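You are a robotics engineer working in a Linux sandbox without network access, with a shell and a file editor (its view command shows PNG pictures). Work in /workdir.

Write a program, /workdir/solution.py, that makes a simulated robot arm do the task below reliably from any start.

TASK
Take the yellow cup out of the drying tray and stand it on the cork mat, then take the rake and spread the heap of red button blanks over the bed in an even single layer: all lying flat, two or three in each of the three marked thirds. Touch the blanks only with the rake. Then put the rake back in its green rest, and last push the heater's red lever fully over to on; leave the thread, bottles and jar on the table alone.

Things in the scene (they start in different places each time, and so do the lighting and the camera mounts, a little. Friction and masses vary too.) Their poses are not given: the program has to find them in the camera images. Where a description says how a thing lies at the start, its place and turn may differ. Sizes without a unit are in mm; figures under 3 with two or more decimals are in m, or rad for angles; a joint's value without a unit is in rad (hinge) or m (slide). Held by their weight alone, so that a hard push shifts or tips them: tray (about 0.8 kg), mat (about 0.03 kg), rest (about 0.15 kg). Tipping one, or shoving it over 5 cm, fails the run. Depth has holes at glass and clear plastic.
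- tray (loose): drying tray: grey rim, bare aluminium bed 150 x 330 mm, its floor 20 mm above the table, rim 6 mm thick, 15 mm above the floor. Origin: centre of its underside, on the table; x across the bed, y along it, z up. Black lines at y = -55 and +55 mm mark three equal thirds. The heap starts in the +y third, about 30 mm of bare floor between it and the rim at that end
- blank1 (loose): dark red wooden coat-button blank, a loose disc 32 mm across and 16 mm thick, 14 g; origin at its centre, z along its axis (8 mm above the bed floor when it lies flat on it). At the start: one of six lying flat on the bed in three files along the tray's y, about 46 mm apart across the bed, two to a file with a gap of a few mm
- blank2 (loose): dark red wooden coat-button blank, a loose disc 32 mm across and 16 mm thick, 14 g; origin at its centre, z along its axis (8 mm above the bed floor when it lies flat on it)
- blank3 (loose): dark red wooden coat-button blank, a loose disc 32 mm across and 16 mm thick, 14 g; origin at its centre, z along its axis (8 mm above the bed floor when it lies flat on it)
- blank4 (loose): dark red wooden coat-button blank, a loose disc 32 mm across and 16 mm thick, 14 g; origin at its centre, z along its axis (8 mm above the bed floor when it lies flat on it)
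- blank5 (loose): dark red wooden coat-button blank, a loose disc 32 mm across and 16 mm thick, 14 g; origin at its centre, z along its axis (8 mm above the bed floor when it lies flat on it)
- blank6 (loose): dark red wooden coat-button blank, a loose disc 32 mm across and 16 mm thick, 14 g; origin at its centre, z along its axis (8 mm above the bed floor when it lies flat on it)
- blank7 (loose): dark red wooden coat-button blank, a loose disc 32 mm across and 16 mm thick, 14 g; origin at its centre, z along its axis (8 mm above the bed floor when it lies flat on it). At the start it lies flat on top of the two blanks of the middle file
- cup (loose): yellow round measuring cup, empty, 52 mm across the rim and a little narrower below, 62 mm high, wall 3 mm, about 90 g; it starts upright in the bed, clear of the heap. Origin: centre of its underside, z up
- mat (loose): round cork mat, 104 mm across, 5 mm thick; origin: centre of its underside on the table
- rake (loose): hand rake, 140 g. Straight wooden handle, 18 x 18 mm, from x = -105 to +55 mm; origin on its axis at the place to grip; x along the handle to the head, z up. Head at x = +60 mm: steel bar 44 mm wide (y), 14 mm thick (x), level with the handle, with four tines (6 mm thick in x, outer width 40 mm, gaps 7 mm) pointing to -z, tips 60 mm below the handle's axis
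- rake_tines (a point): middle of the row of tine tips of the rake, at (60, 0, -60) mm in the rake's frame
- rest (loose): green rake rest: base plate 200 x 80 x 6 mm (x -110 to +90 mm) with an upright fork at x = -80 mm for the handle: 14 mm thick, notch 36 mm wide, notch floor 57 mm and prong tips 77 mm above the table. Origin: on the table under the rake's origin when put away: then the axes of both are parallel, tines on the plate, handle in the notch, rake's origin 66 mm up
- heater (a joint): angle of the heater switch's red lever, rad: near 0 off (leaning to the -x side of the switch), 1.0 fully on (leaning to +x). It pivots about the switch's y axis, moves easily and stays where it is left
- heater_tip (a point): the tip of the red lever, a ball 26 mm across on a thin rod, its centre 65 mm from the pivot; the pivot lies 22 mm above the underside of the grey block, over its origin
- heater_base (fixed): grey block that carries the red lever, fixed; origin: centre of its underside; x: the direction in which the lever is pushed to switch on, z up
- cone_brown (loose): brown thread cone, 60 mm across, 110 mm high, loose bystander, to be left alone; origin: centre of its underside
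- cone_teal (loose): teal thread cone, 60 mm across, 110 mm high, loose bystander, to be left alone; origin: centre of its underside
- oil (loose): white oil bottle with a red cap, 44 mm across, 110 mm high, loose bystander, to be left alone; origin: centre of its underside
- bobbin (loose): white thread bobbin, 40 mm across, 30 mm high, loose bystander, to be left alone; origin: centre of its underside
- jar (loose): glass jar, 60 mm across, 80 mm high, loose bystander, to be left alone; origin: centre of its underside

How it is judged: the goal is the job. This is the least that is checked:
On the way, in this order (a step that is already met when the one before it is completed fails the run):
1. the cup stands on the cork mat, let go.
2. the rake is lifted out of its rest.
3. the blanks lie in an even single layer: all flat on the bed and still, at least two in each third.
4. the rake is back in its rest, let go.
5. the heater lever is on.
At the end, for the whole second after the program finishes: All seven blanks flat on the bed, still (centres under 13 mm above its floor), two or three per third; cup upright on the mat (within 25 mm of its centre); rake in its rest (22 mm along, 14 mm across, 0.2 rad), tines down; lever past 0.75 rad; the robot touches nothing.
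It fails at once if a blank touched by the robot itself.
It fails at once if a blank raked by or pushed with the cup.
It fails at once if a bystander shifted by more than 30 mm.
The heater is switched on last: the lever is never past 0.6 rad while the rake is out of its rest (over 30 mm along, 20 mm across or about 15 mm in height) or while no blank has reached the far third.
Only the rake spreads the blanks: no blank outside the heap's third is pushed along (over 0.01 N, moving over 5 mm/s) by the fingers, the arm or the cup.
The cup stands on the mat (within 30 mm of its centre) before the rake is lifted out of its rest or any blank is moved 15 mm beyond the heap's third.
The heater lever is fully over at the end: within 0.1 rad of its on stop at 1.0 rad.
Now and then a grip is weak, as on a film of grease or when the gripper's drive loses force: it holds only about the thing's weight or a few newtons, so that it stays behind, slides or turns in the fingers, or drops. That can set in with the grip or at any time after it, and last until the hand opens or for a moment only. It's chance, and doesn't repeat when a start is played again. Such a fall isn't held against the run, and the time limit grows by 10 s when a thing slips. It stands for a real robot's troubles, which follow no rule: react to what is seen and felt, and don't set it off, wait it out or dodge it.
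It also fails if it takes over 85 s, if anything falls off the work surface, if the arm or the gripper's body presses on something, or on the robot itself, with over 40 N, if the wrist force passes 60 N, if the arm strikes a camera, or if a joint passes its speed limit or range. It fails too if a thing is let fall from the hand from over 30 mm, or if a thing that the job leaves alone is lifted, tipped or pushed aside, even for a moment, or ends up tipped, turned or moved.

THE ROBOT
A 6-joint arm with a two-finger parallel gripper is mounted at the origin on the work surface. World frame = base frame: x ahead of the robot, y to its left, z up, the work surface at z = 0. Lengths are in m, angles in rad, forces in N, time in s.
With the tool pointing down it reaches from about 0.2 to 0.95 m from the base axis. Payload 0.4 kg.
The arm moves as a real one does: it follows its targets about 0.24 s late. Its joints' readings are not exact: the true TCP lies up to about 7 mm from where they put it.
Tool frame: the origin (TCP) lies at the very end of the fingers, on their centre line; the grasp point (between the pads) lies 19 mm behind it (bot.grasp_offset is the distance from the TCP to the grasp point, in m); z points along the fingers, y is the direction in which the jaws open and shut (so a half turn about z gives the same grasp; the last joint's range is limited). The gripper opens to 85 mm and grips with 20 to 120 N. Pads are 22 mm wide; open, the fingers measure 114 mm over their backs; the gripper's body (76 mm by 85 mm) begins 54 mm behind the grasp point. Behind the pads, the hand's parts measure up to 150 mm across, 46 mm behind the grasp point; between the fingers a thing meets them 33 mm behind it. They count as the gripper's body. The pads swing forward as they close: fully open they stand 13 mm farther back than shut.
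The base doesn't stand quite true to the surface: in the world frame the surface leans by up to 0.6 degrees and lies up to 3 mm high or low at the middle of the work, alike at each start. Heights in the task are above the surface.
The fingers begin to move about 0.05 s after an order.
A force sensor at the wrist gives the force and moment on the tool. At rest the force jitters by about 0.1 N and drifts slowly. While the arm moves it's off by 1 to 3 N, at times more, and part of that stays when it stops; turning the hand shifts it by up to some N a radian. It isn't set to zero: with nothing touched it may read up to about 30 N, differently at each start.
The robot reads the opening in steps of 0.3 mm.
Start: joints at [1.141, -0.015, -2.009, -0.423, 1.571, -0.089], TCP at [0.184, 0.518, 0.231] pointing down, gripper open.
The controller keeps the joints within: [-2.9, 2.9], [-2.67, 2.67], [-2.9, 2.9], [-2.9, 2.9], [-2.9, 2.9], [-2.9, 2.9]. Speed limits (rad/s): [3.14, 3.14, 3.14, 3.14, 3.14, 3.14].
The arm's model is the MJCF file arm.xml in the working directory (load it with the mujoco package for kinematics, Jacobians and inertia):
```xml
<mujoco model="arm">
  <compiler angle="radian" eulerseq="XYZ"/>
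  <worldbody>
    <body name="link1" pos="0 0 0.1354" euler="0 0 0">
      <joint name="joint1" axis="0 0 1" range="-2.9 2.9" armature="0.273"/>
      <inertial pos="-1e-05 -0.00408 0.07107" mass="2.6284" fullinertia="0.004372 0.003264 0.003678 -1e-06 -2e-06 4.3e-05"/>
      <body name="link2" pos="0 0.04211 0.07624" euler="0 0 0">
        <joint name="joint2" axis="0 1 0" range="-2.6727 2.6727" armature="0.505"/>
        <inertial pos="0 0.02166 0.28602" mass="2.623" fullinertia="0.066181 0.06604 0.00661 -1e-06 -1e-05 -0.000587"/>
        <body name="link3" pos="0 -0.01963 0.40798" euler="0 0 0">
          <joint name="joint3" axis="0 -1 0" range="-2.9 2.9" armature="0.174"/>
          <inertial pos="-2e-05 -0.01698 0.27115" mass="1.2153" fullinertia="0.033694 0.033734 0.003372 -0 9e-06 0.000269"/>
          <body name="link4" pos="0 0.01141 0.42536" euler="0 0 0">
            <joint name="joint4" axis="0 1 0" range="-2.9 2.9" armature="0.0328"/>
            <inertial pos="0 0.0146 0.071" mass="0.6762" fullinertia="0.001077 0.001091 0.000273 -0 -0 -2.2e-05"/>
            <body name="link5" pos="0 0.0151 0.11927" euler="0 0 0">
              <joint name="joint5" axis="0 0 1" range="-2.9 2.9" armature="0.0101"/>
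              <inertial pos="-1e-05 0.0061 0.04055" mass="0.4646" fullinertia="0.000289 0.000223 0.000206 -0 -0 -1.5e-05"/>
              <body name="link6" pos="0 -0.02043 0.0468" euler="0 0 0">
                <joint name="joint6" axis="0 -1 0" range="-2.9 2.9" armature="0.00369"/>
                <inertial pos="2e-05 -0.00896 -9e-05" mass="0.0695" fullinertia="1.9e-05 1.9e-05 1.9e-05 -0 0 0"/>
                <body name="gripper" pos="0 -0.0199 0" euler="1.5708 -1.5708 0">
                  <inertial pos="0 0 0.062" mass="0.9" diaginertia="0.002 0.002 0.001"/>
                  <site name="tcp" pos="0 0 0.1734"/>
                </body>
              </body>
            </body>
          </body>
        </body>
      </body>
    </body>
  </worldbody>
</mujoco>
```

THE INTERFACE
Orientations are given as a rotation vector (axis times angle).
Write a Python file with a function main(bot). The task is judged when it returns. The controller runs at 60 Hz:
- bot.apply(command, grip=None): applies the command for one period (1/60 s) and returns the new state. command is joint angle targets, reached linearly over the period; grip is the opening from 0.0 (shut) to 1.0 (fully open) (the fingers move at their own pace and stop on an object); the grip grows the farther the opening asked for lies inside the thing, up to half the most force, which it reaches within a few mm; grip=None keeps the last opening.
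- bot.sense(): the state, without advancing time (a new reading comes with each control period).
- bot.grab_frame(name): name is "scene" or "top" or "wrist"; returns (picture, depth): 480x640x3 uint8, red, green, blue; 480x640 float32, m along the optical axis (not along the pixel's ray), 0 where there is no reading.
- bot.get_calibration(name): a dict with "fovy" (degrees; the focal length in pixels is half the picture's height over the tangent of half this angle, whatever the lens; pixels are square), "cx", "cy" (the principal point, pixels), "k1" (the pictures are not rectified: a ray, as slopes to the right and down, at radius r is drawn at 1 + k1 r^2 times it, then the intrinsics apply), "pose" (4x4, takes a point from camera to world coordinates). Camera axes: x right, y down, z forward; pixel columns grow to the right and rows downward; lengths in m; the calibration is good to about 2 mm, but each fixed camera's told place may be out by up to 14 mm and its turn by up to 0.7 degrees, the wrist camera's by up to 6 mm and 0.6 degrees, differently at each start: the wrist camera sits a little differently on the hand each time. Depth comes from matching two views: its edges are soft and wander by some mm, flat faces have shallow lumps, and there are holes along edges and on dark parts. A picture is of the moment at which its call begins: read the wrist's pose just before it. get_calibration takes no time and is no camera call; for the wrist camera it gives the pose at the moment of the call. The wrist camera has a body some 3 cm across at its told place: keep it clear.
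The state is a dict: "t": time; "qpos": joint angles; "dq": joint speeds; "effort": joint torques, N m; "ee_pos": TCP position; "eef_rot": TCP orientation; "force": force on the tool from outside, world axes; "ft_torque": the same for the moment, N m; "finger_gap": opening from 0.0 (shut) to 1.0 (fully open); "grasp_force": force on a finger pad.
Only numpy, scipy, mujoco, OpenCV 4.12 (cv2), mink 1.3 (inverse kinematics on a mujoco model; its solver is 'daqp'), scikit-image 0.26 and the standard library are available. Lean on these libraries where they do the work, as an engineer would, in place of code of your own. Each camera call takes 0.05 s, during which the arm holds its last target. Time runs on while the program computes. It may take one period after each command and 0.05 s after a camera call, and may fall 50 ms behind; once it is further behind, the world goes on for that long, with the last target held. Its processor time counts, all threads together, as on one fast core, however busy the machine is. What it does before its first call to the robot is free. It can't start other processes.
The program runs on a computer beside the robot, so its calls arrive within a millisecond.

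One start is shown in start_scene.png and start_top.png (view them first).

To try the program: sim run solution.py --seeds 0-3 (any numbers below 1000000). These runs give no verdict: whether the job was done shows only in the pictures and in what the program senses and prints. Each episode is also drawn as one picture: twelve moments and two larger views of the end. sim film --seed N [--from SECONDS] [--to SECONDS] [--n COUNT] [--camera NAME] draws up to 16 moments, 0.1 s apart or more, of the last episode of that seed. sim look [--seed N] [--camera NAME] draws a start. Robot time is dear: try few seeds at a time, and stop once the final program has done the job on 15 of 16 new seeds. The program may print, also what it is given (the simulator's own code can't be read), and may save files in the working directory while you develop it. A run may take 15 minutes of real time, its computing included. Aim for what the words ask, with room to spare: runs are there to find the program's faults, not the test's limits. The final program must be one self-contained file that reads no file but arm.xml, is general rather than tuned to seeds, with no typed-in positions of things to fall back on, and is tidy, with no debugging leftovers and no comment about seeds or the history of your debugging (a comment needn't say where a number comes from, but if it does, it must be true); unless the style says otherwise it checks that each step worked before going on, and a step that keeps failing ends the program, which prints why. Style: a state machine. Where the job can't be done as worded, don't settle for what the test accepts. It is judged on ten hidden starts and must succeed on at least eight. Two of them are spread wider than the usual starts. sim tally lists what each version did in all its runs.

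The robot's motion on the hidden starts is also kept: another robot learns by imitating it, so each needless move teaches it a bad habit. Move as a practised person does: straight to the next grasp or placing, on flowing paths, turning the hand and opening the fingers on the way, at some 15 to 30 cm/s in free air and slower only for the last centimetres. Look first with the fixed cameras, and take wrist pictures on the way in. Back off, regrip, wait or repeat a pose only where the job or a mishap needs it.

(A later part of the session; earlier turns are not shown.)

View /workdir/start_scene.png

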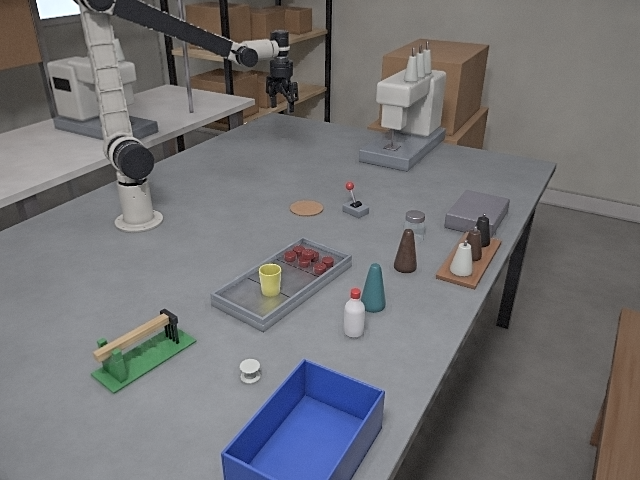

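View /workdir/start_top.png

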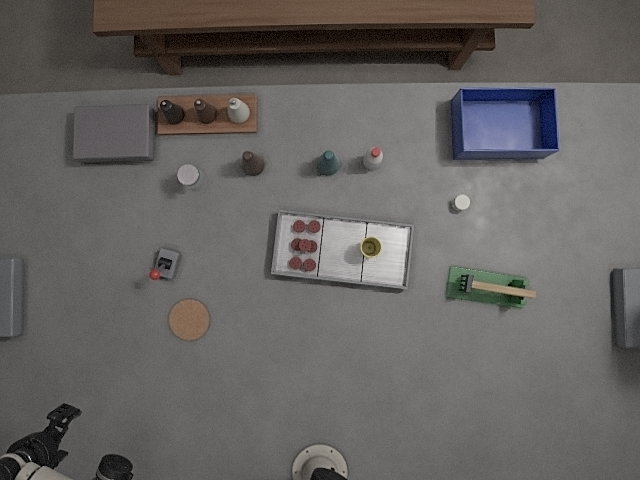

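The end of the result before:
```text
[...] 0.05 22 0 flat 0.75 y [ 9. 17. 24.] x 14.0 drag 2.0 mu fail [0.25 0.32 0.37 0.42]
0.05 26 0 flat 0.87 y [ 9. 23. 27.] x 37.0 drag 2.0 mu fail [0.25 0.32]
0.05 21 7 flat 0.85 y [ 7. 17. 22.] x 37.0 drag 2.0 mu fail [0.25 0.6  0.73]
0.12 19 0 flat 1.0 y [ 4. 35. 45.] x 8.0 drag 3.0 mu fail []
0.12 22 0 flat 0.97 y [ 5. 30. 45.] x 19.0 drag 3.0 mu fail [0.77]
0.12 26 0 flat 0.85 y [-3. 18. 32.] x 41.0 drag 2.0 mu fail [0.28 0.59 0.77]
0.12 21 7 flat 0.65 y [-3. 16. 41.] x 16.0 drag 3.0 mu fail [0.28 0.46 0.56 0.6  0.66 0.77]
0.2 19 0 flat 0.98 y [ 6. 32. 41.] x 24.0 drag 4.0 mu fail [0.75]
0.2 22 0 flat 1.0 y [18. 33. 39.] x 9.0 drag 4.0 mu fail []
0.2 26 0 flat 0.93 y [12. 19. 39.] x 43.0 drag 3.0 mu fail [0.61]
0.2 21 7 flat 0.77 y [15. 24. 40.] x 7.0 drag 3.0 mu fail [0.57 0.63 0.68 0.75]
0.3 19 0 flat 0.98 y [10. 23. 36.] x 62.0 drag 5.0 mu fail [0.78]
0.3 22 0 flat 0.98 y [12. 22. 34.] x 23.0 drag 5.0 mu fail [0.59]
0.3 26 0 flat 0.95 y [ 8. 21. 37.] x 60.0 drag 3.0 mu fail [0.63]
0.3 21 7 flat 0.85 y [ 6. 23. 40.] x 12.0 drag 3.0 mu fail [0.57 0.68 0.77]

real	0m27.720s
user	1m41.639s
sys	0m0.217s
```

```bash
cd /workdir/dev; cat > rk2.py <<'E'
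from rk import *
from multiprocessing import Pool
def f(a):
    name,v,seed=a;rng=np.random.default_rng(seed);m,d,mu,mur=make(rng);s=state(d);n=rng.normal(0,1.);h=5+rng.uniform(-2,2)
    x=s[4,0]+n
    if name=='straight': P=[(x,150,h),(x,-75,h)]
    if name=='short': P=[(x,150,h),(x,5,h)]
    if name=='in6': P=[(x,150,h),(x,135,h),(x-6,115,h),(x-6,70,h),(50+n,0,h),(50+n,-75,h)]
    if name=='in10': P=[(x,150,h),(x,135,h),(x-8,110,h),(x-8,90,h),(52+n,30,h),(52+n,-75,h)]
    if name=='gap': x=s[4,0]-8+n;P=[(x,150,h),(x,135,h),(x-4,115,h),(x-4,85,h),(42+n,20,h),(42+n,-75,h)]
    if name=='off3': x=s[4,0]-3+n;P=[(x,150,h),(x,110,h),(50+n,30,h),(50+n,-75,h)]
    stroke(m,d,P,v);e=state(d)
    return e[4,0],e[4,1],e[5,0],e[5,1],np.abs(e[[2,3,6],:2]-s[[2,3,6],:2]).max(),mu,e[:6,3].max()
if __name__=='__main__':
  with Pool(4) as p:
    for v in (.1,.2):
      for name in ('straight','short','in6','in10','gap','off3'):
        r=np.array(p.map(f,[(name,v,s) for s in range(60)]))
        print(v,name,'both far',((r[:,1]<-60)&(r[:,3]<-60)).mean().round(2),'rear y',np.percentile(r[:,1],[5,50,95]).round(),'front y',np.percentile(r[:,3],[5,25,50,75,95]).round(),'front x',np.percentile(r[:,2],[5,25,50,75,95]).round(),'others',r[:,4].max().round(),r[:,6].max().round())
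E
time python3 rk2.py
```

```text
0.1 straight both far 0.52 rear y [-94. -94.  -2.] front y [-125.  -94.  -94.  -44.   21.] front x [10. 11. 48. 58. 59.] others 0.0 0.0
0.1 short both far 0.0 rear y [-14. -14.  -1.] front y [-45. -42. -37. -14.  21.] front x [10. 21. 47. 58. 59.] others 0.0 0.0
0.1 in6 both far 0.38 rear y [-94. -56.  -3.] front y [-109.  -94.  -94.  -94.    8.] front x [13. 56. 58. 59. 59.] others 3.0 0.0
0.1 in10 both far 0.33 rear y [-94. -44.  14.] front y [-120.  -94.  -94.  -94.   -5.] front x [16. 52. 58. 59. 59.] others 4.0 0.0
0.1 gap both far 0.75 rear y [-94. -94. -71.] front y [-125.  -95.  -94.  -94.    1.] front x [ 5. 18. 28. 58. 59.] others 14.0 1.0
0.1 off3 both far 0.5 rear y [-94. -94.   3.] front y [-117.  -94.  -92.  -56.   16.] front x [13. 14. 20. 57. 59.] others 0.0 0.0
0.2 straight both far 0.52 rear y [-94. -94. -25.] front y [-121.  -94.  -94.  -51.   15.] front x [10. 11. 39. 58. 59.] others 0.0 0.0
0.2 short both far 0.0 rear y [-14. -14. -11.] front y [-45. -42. -38. -14.  15.] front x [11. 24. 44. 58. 59.] others 0.0 0.0
0.2 in6 both far 0.55 rear y [-94. -81.  -8.] front y [-123.  -94.  -94.  -94.  -21.] front x [13. 49. 55. 58. 59.] others 3.0 0.0
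0.2 in10 both far 0.48 rear y [-94. -72.   6.] front y [-123.  -94.  -94.  -94.  -21.] front x [16. 39. 54. 58. 59.] others 3.0 0.0
0.2 gap both far 0.73 rear y [-94. -94. -56.] front y [-125.  -97.  -94.  -93.  -25.] front x [ 4. 12. 26. 56. 59.] others 14.0 59.0
0.2 off3 both far 0.52 rear y [-94. -94. -19.] front y [-124.  -99.  -94.  -50.    2.] front x [12. 14. 35. 51. 59.] others 0.0 0.0

real	0m32.692s
user	2m0.529s
sys	0m0.176s
```

```bash
cd /workdir/dev; cat > rk3.py <<'E'
from rk import *
from multiprocessing import Pool
def f(a):
    (a0,b,yb,y1,xe,y2,v),seed=a;rng=np.random.default_rng(seed);m,d,mu,mur=make(rng);s=state(d);n=rng.normal(0,1.);h=5+rng.uniform(-2,2)
    x=s[4,0]+n;xl=max(s[[2,3],0].max()+39+n,x-b)
    P=[(x-a0,150,h),(x-a0,140,h),(xl,yb,h),(xl,y1,h),(xe+n,y2,h),(xe+n,-91,h)]
    stroke(m,d,P,v);e=state(d)
    return e[4,0],e[4,1],e[5,0],e[5,1],np.abs(e[[2,3,6],:2]-s[[2,3,6],:2]).max(),mu,e[:6,3].max()
if __name__=='__main__':
  with Pool(4) as p:
    for prm in [(2,7,115,75,20,30,.15),(2,7,115,75,20,0,.15),(2,7,115,75,12,10,.15),(2,7,115,85,15,30,.15),(0,4,115,75,15,20,.15),(0,0,115,75,15,20,.15),(2,7,115,75,28,30,.15),(2,7,115,75,36,30,.15),(4,7,125,75,38,30,.15),(2,7,115,75,53,40,.15)]:
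        r=np.array(p.map(f,[(prm,s) for s in range(80)]))
        ys=np.sort(r[:,[1,3]],1)
        print(prm,'both far',(ys[:,1]<-68).mean().round(2),'split',((ys[:,0]<-68)&(abs(ys[:,1])<42)).mean().round(2),'rear y',np.percentile(r[:,1],[5,50,95]).round(),'front y',np.percentile(r[:,3],[5,25,50,75,95]).round(),'front x',np.percentile(r[:,2],[5,25,50,75,95]).round(),'others',r[:,4].max().round(),r[:,6].max().round())
E
time python3 rk3.py
```

```text
(2, 7, 115, 75, 20, 30, 0.15) both far 0.04 split 0.89 rear y [-110. -110.   -9.] front y [-110.  -28.   -7.   16.   26.] front x [19. 57. 59. 59. 59.] others 1.0 0.0
(2, 7, 115, 75, 20, 0, 0.15) both far 0.06 split 0.78 rear y [-110. -110.  -58.] front y [-110.  -42.  -11.   -1.    8.] front x [ 7. 58. 59. 59. 59.] others 0.0 0.0
(2, 7, 115, 75, 12, 10, 0.15) both far 0.01 split 0.94 rear y [-110. -110.   11.] front y [-110.  -22.   -1.   17.   27.] front x [13. 53. 58. 59. 59.] others 1.0 0.0
(2, 7, 115, 85, 15, 30, 0.15) both far 0.02 split 0.92 rear y [-110. -110.    2.] front y [-110.  -20.    1.   21.   33.] front x [14. 54. 59. 59. 59.] others 5.0 0.0
(0, 4, 115, 75, 15, 20, 0.15) both far 0.04 split 0.91 rear y [-110. -110. -109.] front y [-69. -13.   5.  19.  30.] front x [-20.  53.  56.  59.  59.] others 1.0 0.0
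(0, 0, 115, 75, 15, 20, 0.15) both far 0.14 split 0.68 rear y [-110. -110.  -48.] front y [-110.  -64.  -22.    2.   24.] front x [-21.  53.  57.  59.  59.] others 0.0 0.0
(2, 7, 115, 75, 28, 30, 0.15) both far 0.72 split 0.08 rear y [-110. -110. -104.] front y [-111. -106. -105.  -68.  -41.] front x [15. 59. 59. 59. 59.] others 0.0 5.0
(2, 7, 115, 75, 36, 30, 0.15) both far 0.89 split 0.04 rear y [-110. -110.  -66.] front y [-114. -110. -110. -110.  -96.] front x [ 1. 58. 59. 59. 59.] others 0.0 0.0
(4, 7, 125, 75, 38, 30, 0.15) both far 0.82 split 0.12 rear y [-110. -110.  -70.] front y [-138. -110. -110. -110.  -27.] front x [ 1. 18. 49. 59. 59.] others 1.0 0.0
(2, 7, 115, 75, 53, 40, 0.15) both far 0.45 split 0.4 rear y [-110. -108.    7.] front y [-141. -110. -110.  -90.    4.] front x [16. 18. 53. 56. 59.] others 0.0 0.0

real	0m33.399s
user	2m7.570s
sys	0m0.177s
```

```bash
cd /workdir; cat > dev/v3.py <<'E'
import pickle,glob,cv2,numpy as np,sys
sys.path.insert(0,'dev')
from tour import cloud
out=[]
for f in ('data/tour_6230.pkl','data/tour_5864.pkl'):
  log,fr=pickle.load(open(f,'rb'));row=[];row2=[]
  for tag,n,s,c,im,d in fr[2:]:
    if n!='wrist':continue
    P=cloud(c,d);m=(d>0)&(abs(P[...,2])<.013)
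    for k in range(3):
        A=np.c_[P[m][:,:2]-s['ee_pos'][:2],np.ones(m.sum())]; co=np.linalg.lstsq(A,P[m][:,2],rcond=None)[0]
        h=P[...,2]-(P[...,:2]-s['ee_pos'][:2])@co[:2]-co[2];m=(d>0)&(abs(h)<.003)
    print(tag,s['ee_pos'].round(3),(co*1e3).round(1),(h[m].std()*1e3).round(2))
    if tag in('heater','heap2','rake2'):
        z=cv2.applyColorMap(np.clip((h+.005)/(.06 if tag=='heap2' else .11)*255,0,255).astype(np.uint8),cv2.COLORMAP_TURBO); z[d==0]=0
        row.append(z);row2.append(im[...,::-1])
        hh=np.histogram(h[d>0]*1e3,np.arange(-3,110,1.))[0];print([(i-2.5,int(hh[i])) for i in range(1,len(hh)-1) if hh[i]>=max(hh[i-1],hh[i+1],100)])
  out+=[np.hstack(row)]
out.append(np.hstack(row2))
cv2.imwrite('pics/a.png',np.vstack(out))
ims=[pickle.load(open(f,'rb'))['wrist'][1] for f in sorted(glob.glob('data/p*.pkl'))]
cv2.imwrite('pics/b.png',cv2.resize(np.vstack([np.hstack([i[300:420,130:250,::-1],i[300:420,420:540,::-1]]) for i in ims]),None,fx=4,fy=4,interpolation=cv2.INTER_NEAREST))
E
python3 dev/v3.py
```

View /workdir/pics/a.png

View /workdir/pics/b.png

```text
start [0.185 0.517 0.231] [-0.8  1.6  5.1] 0.82
heater [0.388 0.433 0.17 ] [2.7 5.1 5.8] 0.75
[(-0.5, 97341), (4.5, 6919), (10.5, 190), (19.5, 746), (24.5, 2233), (34.5, 816), (91.5, 286)]
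mat [0.382 0.336 0.16 ] [2.5 3.3 5.9] 0.75
cup_mv [0.563 0.17  0.19 ] [ 4.4 -1.3  7.2] 0.79
cup [0.623 0.115 0.2  ] [ 5.4 -2.8  7.7] 0.79
cup2 [0.623 0.115 0.125] [ 5.4 -3.1  7.6] 0.73
rake_mv [ 0.478 -0.352  0.163] [ 5.6 -8.3  8.9] 0.75
rake [ 0.454 -0.434  0.17 ] [ 5.4 -9.   9.2] 0.76
rake2 [ 0.454 -0.434  0.115] [ 5.4 -9.1  9.1] 0.71
[(-0.5, 89703), (5.5, 11157), (11.5, 216), (14.5, 164), (16.5, 174), (18.5, 154), (20.5, 127), (24.5, 111), (26.5, 102), (28.5, 103), (35.5, 112), (38.5, 108), (50.5, 108), (52.5, 104), (56.5, 348), (61.5, 143), (63.5, 142), (65.5, 140), (67.5, 197), (74.5, 7006)]
rake3 [ 0.454 -0.434  0.16 ] [ 5.3 -8.9  9.2] 0.75
heap [0.582 0.18  0.16 ] [ 4.9 -2.   7.2] 0.76
heap2 [0.582 0.229 0.125] [ 4.6 -1.7  7. ] 0.73
[(-0.5, 67201), (4.5, 6364), (11.5, 221), (13.5, 213), (20.5, 17739), (26.5, 979), (35.5, 7028), (43.5, 158), (46.5, 146), (51.5, 1259), (66.5, 141)]
start [0.185 0.517 0.231] [-6.3  4.3  7.2] 0.81
heater [0.393 0.322 0.17 ] [ 4.3 10.6  7.9] 0.74
[(-0.5, 106768), (9.5, 177), (14.5, 110), (17.5, 126), (24.5, 2068), (28.5, 150), (34.5, 405), (89.5, 145), (93.5, 232)]
mat [0.594 0.409 0.16 ] [0.5 8.4 8.7] 0.75
cup_mv [0.592 0.145 0.192] [-0.9  0.3  9.4] 0.79
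cup [0.586 0.067 0.2  ] [-0.4 -2.7  9.6] 0.78
cup2 [0.587 0.066 0.125] [-0.3 -2.9  9.2] 0.72
rake_mv [ 0.514 -0.262  0.161] [-0.1 -6.5 10.4] 0.75
rake [ 0.498 -0.34   0.17 ] [-0.2 -7.3 10.7] 0.75
rake2 [ 0.498 -0.34   0.115] [-0.2 -7.3 10.4] 0.71
[(-0.5, 88969), (5.5, 11898), (14.5, 212), (17.5, 168), (23.5, 136), (29.5, 660), (34.5, 115), (37.5, 121), (39.5, 112), (41.5, 113), (45.5, 122), (49.5, 115), (53.5, 129), (56.5, 383), (62.5, 158), (70.5, 297), (74.5, 8656)]
rake3 [ 0.498 -0.34   0.16 ] [-0.2 -7.3 10.7] 0.75
heap [0.638 0.121 0.16 ] [-0.7 -2.3  9.5] 0.74
heap2 [0.638 0.171 0.125] [-0.9 -1.9  9.2] 0.72
[(-0.5, 62018), (9.5, 320), (11.5, 303), (14.5, 299), (19.5, 25143), (28.5, 1127), (35.5, 8347), (40.5, 193), (42.5, 209), (45.5, 197), (47.5, 196), (51.5, 1603), (57.5, 147), (61.5, 140), (63.5, 138), (67.5, 194), (70.5, 174), (71.5, 174), (73.5, 163), (76.5, 142), (79.5, 182), (82.5, 134), (85.5, 121), (89.5, 115), (92.5, 116), (94.5, 108), (97.5, 103)]
```

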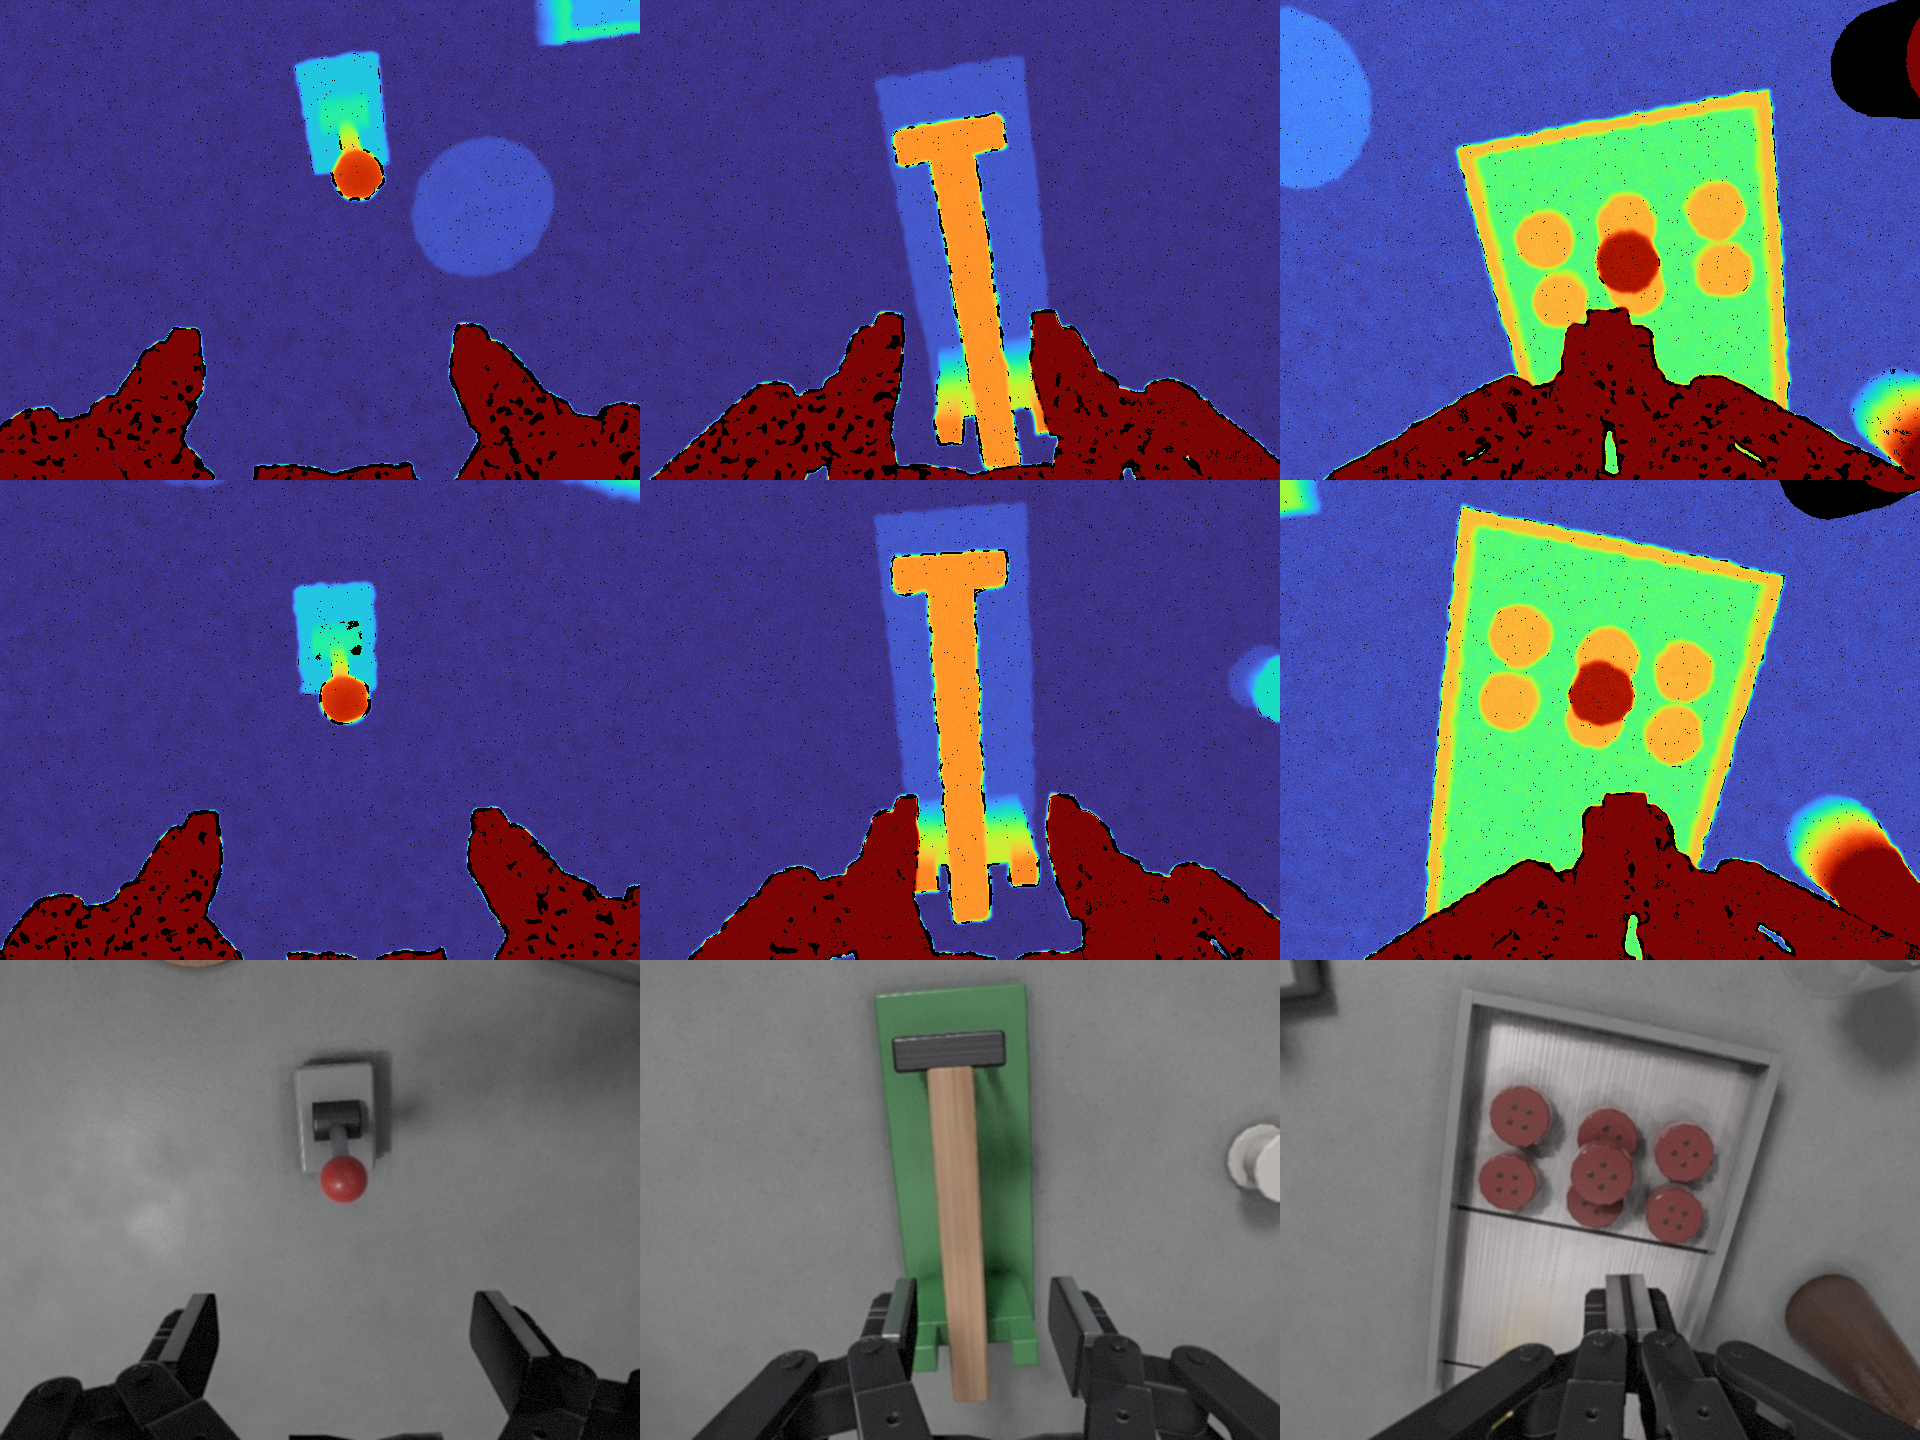

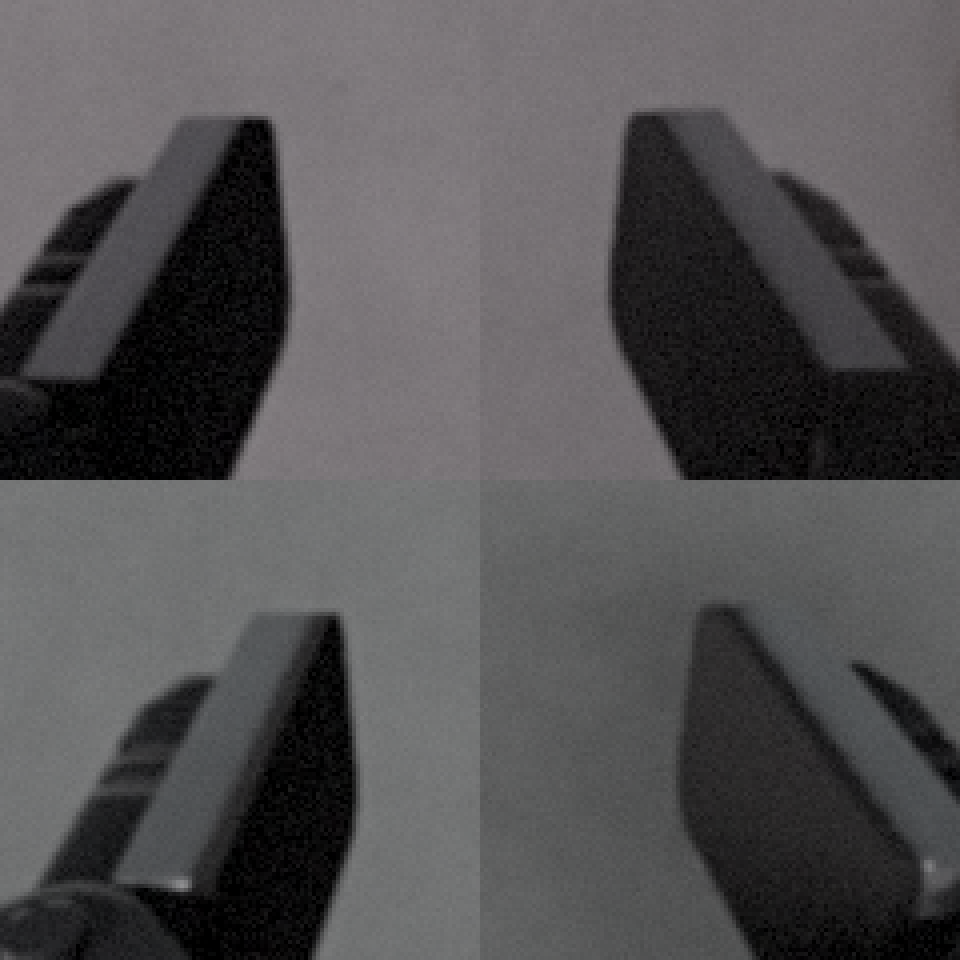

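```bash
cd /workdir; cat > dev/v4.py <<'E'
import pickle,glob,cv2,numpy as np,sys
sys.path.insert(0,'dev')
from tour import cloud,R
rows=[]
for f in ('data/tour_6230.pkl','data/tour_5864.pkl'):
  log,fr=pickle.load(open(f,'rb'))
  for tag,n,s,c,im,d in fr[2:]:
    if n!='wrist':continue
    P=cloud(c,d)
    if tag in('start','cup','rake'):
        Q=((P-s['ee_pos'])@R.from_rotvec(s['eef_rot']).as_matrix())*1e3
        near=cv2.erode(((d<.19)).astype(np.uint8),np.ones((9,9)))>0
        q=Q[near&(d>0)]
        o=[]
        for sg in(-1,1):
            k=q[(q[:,1]*sg>30)&(q[:,2]>-42)]
            o.append(np.r_[np.percentile(k[:,0],[10,50,90]),np.percentile(k[:,1]*sg,[10,30,50,90]),np.percentile(k[:,2],[95,99])].round(1))
        print(tag,*o)
        if tag=='start':
            I=np.zeros((400,1400,3),np.uint8)
            for a in q[q[:,2]>-70]:
                cv2.circle(I,(int(450+a[1]*5),int(350+a[2]*5)),0,(255,255,255));cv2.circle(I,(int(1150+a[0]*5),int(350+a[2]*5)),0,(255,255*int(a[1]>0),255))
            rows.append(I)
    if tag=='heater':
        h=P[...,2]-np.median(P[d>0][:,2]);hs=cv2.cvtColor(im,cv2.COLOR_RGB2HSV);red=((hs[...,0]<8)|(hs[...,0]>170))&(hs[...,1]>90)&(h>.06)&(d>0)
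        from scipy.optimize import least_squares
        B=P[red];r=least_squares(lambda c:np.linalg.norm(B-c,axis=1)-.013,B.mean(0)-[0,0,.01],loss='cauchy',f_scale=.001).x
        for lo in (.012,.018,.021):
          k=(h>lo)&(h<.03)&(d>0)&(np.hypot(P[...,0]-r[0],P[...,1]-r[1])<.085)
          rect=cv2.minAreaRect((P[k][:,:2]*1e3).astype(np.float32));print(r,r[2]-np.median(P[d>0][:,2]),rect,r[:2]*1e3-rect[0])
    if tag in('cup2','rake2','heap2','mat'):
        hs=cv2.cvtColor(im,cv2.COLOR_RGB2HSV);k=(hs[...,1]>55)&(d>0)&(hs[...,2]>40)
        for lo,hi in((0,7),(7,20),(20,40),(40,80),(80,100),(170,181)):
            kk=k&(hs[...,0]>=lo)&(hs[...,0]<hi)
            if kk.sum()>500:print('  ',tag,kk.sum(),np.percentile(hs[kk],[5,50,95],axis=0).T.tolist())
cv2.imwrite('pics/a.png',np.vstack(rows))
E
python3 dev/v4.py
```

View /workdir/pics/a.png

```text
start [ -4.7   5.5   8.7  45.9  46.3  47.   56.5 -20.7 -16.1] [ -7.5   4.5   8.8  39.   39.3  39.7  48.2 -20.  -13.8]
[0.43005913 0.41891389 0.08541122] 0.07914739608855241 ((448.1162109375, 421.0056457519531), (95.85307312011719, 53.22214889526367), 9.257253646850586) [-18.05708441  -2.09175522]
[0.43005913 0.41891389 0.08541122] 0.07914739608855241 ((448.7484436035156, 421.3579406738281), (92.23919677734375, 51.00654602050781), 9.232775688171387) [-18.68931708  -2.44405014]
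[0.43005913 0.41891389 0.08541122] 0.07914739608855241 ((448.498046875, 420.9404296875), (91.75696563720703, 49.8524284362793), 10.151877403259277) [-18.43892035  -2.02653916]
   mat 4848 [[0.0, 0.0, 1.0], [67.0, 115.0, 151.0], [46.0, 70.0, 177.0]]
   mat 17310 [[12.0, 13.0, 13.0], [77.0, 97.0, 103.0], [144.0, 160.0, 168.0]]
   mat 1503 [[177.0, 179.0, 179.0], [65.0, 110.0, 142.0], [44.0, 69.0, 147.0]]
cup [ -6.3   5.1   8.7  45.9  46.3  46.9  56.5 -22.2 -19.2] [ -7.4   4.3   8.9  39.   39.3  39.6  47.1 -20.4 -16.9]
   cup2 12975 [[0.0, 0.0, 6.0], [59.0, 87.0, 107.0], [63.0, 115.0, 131.0]]
   cup2 5892 [[7.0, 8.0, 9.0], [61.0, 73.0, 85.0], [62.0, 69.0, 74.0]]
   cup2 10014 [[25.0, 25.0, 26.0], [68.0, 139.0, 166.0], [56.0, 124.0, 181.0]]
   cup2 618 [[94.0, 95.5, 98.0], [60.0, 80.0, 95.0], [42.0, 48.0, 54.0]]
   cup2 4030 [[179.0, 179.0, 179.0], [62.0, 88.0, 110.0], [86.0, 119.0, 136.0]]
rake [ -7.3   4.9   8.7  45.8  46.1  46.5  55.9 -22.7 -19.5] [ -7.1   4.3   8.8  38.9  39.3  39.6  49.  -20.7 -16.2]
   rake2 11836 [[14.0, 15.0, 17.0], [77.0, 86.0, 94.0], [140.0, 160.0, 179.0]]
   rake2 860 [[20.0, 25.0, 38.0], [58.95, 68.0, 80.0], [85.0, 129.0, 165.0]]
   rake2 30143 [[58.0, 63.0, 65.0], [66.0, 81.0, 122.0], [74.0, 123.0, 148.0]]
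   heap2 13210 [[0.0, 0.0, 5.0], [60.0, 92.0, 106.0], [44.0, 130.0, 140.0]]
   heap2 14461 [[8.0, 13.0, 13.0], [68.0, 96.0, 104.0], [47.0, 181.0, 189.0]]
   heap2 4365 [[179.0, 179.0, 179.0], [75.0, 96.0, 107.0], [97.0, 133.0, 141.0]]
start [ -6.2   4.4   7.8  39.7  40.2  40.9  50.4 -22.1 -16.8] [ -7.7   3.9   8.3  44.9  45.2  45.5  51.3 -21.  -18.6]
[0.41149092 0.31476036 0.08970789] 0.0813660020567983 ((423.31536865234375, 316.28082275390625), (95.71928405761719, 53.02700424194336), 3.4032628536224365) [-11.82445014  -1.52046752]
[0.41149092 0.31476036 0.08970789] 0.0813660020567983 ((424.3947448730469, 316.20556640625), (92.46511840820312, 50.55949401855469), 4.071002960205078) [-12.90382636  -1.44521117]
[0.41149092 0.31476036 0.08970789] 0.0813660020567983 ((424.43487548828125, 316.7981262207031), (90.66752624511719, 49.3873405456543), 2.7805886268615723) [-12.94395697  -2.03777099]
   mat 5983 [[0.0, 0.0, 1.0], [74.0, 115.0, 148.0], [58.0, 90.0, 104.0]]
   mat 16551 [[13.0, 13.0, 13.0], [77.0, 93.0, 101.0], [121.0, 131.0, 138.0]]
   mat 611 [[178.0, 179.0, 179.0], [65.0, 108.0, 165.0], [52.5, 78.0, 101.5]]
cup [ -7.6   4.1   7.8  39.7  40.   40.5  50.5 -22.5 -17.2] [ -8.8   3.7   8.4  44.9  45.2  45.5  50.7 -21.5 -19.3]
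   cup2 9500 [[0.0, 0.0, 1.0], [75.0, 115.0, 135.0], [53.950000000000045, 92.0, 102.0]]
   cup2 1643 [[8.0, 9.0, 11.0], [60.0, 74.0, 85.0], [43.0, 52.0, 59.0]]
   cup2 9970 [[23.0, 24.0, 25.0], [68.0, 139.0, 193.0], [51.0, 136.0, 164.0]]
   cup2 3845 [[93.0, 93.0, 94.0], [84.0, 105.0, 115.0], [57.0, 73.0, 81.0]]
   cup2 573 [[178.0, 179.0, 179.0], [60.0, 109.0, 138.0], [43.0, 76.0, 99.39999999999998]]
rake [ -7.    4.5   7.8  39.7  40.1  41.1  50.3 -21.8 -17.9] [ -9.1   3.3   8.3  44.9  45.2  45.5  50.8 -20.9 -17.7]
   rake2 13278 [[13.0, 13.0, 15.0], [77.0, 84.0, 93.0], [123.0, 161.0, 171.0]]
   rake2 775 [[20.0, 26.0, 38.0], [60.0, 72.0, 86.29999999999995], [61.7, 104.0, 142.0]]
   rake2 32710 [[62.0, 64.0, 65.0], [72.0, 89.0, 121.0], [68.0, 116.0, 129.0]]
   heap2 17061 [[0.0, 0.0, 1.0], [75.0, 111.0, 123.0], [82.0, 114.0, 122.0]]
   heap2 10081 [[8.0, 9.0, 10.0], [61.0, 77.0, 94.0], [52.0, 67.0, 75.0]]
```

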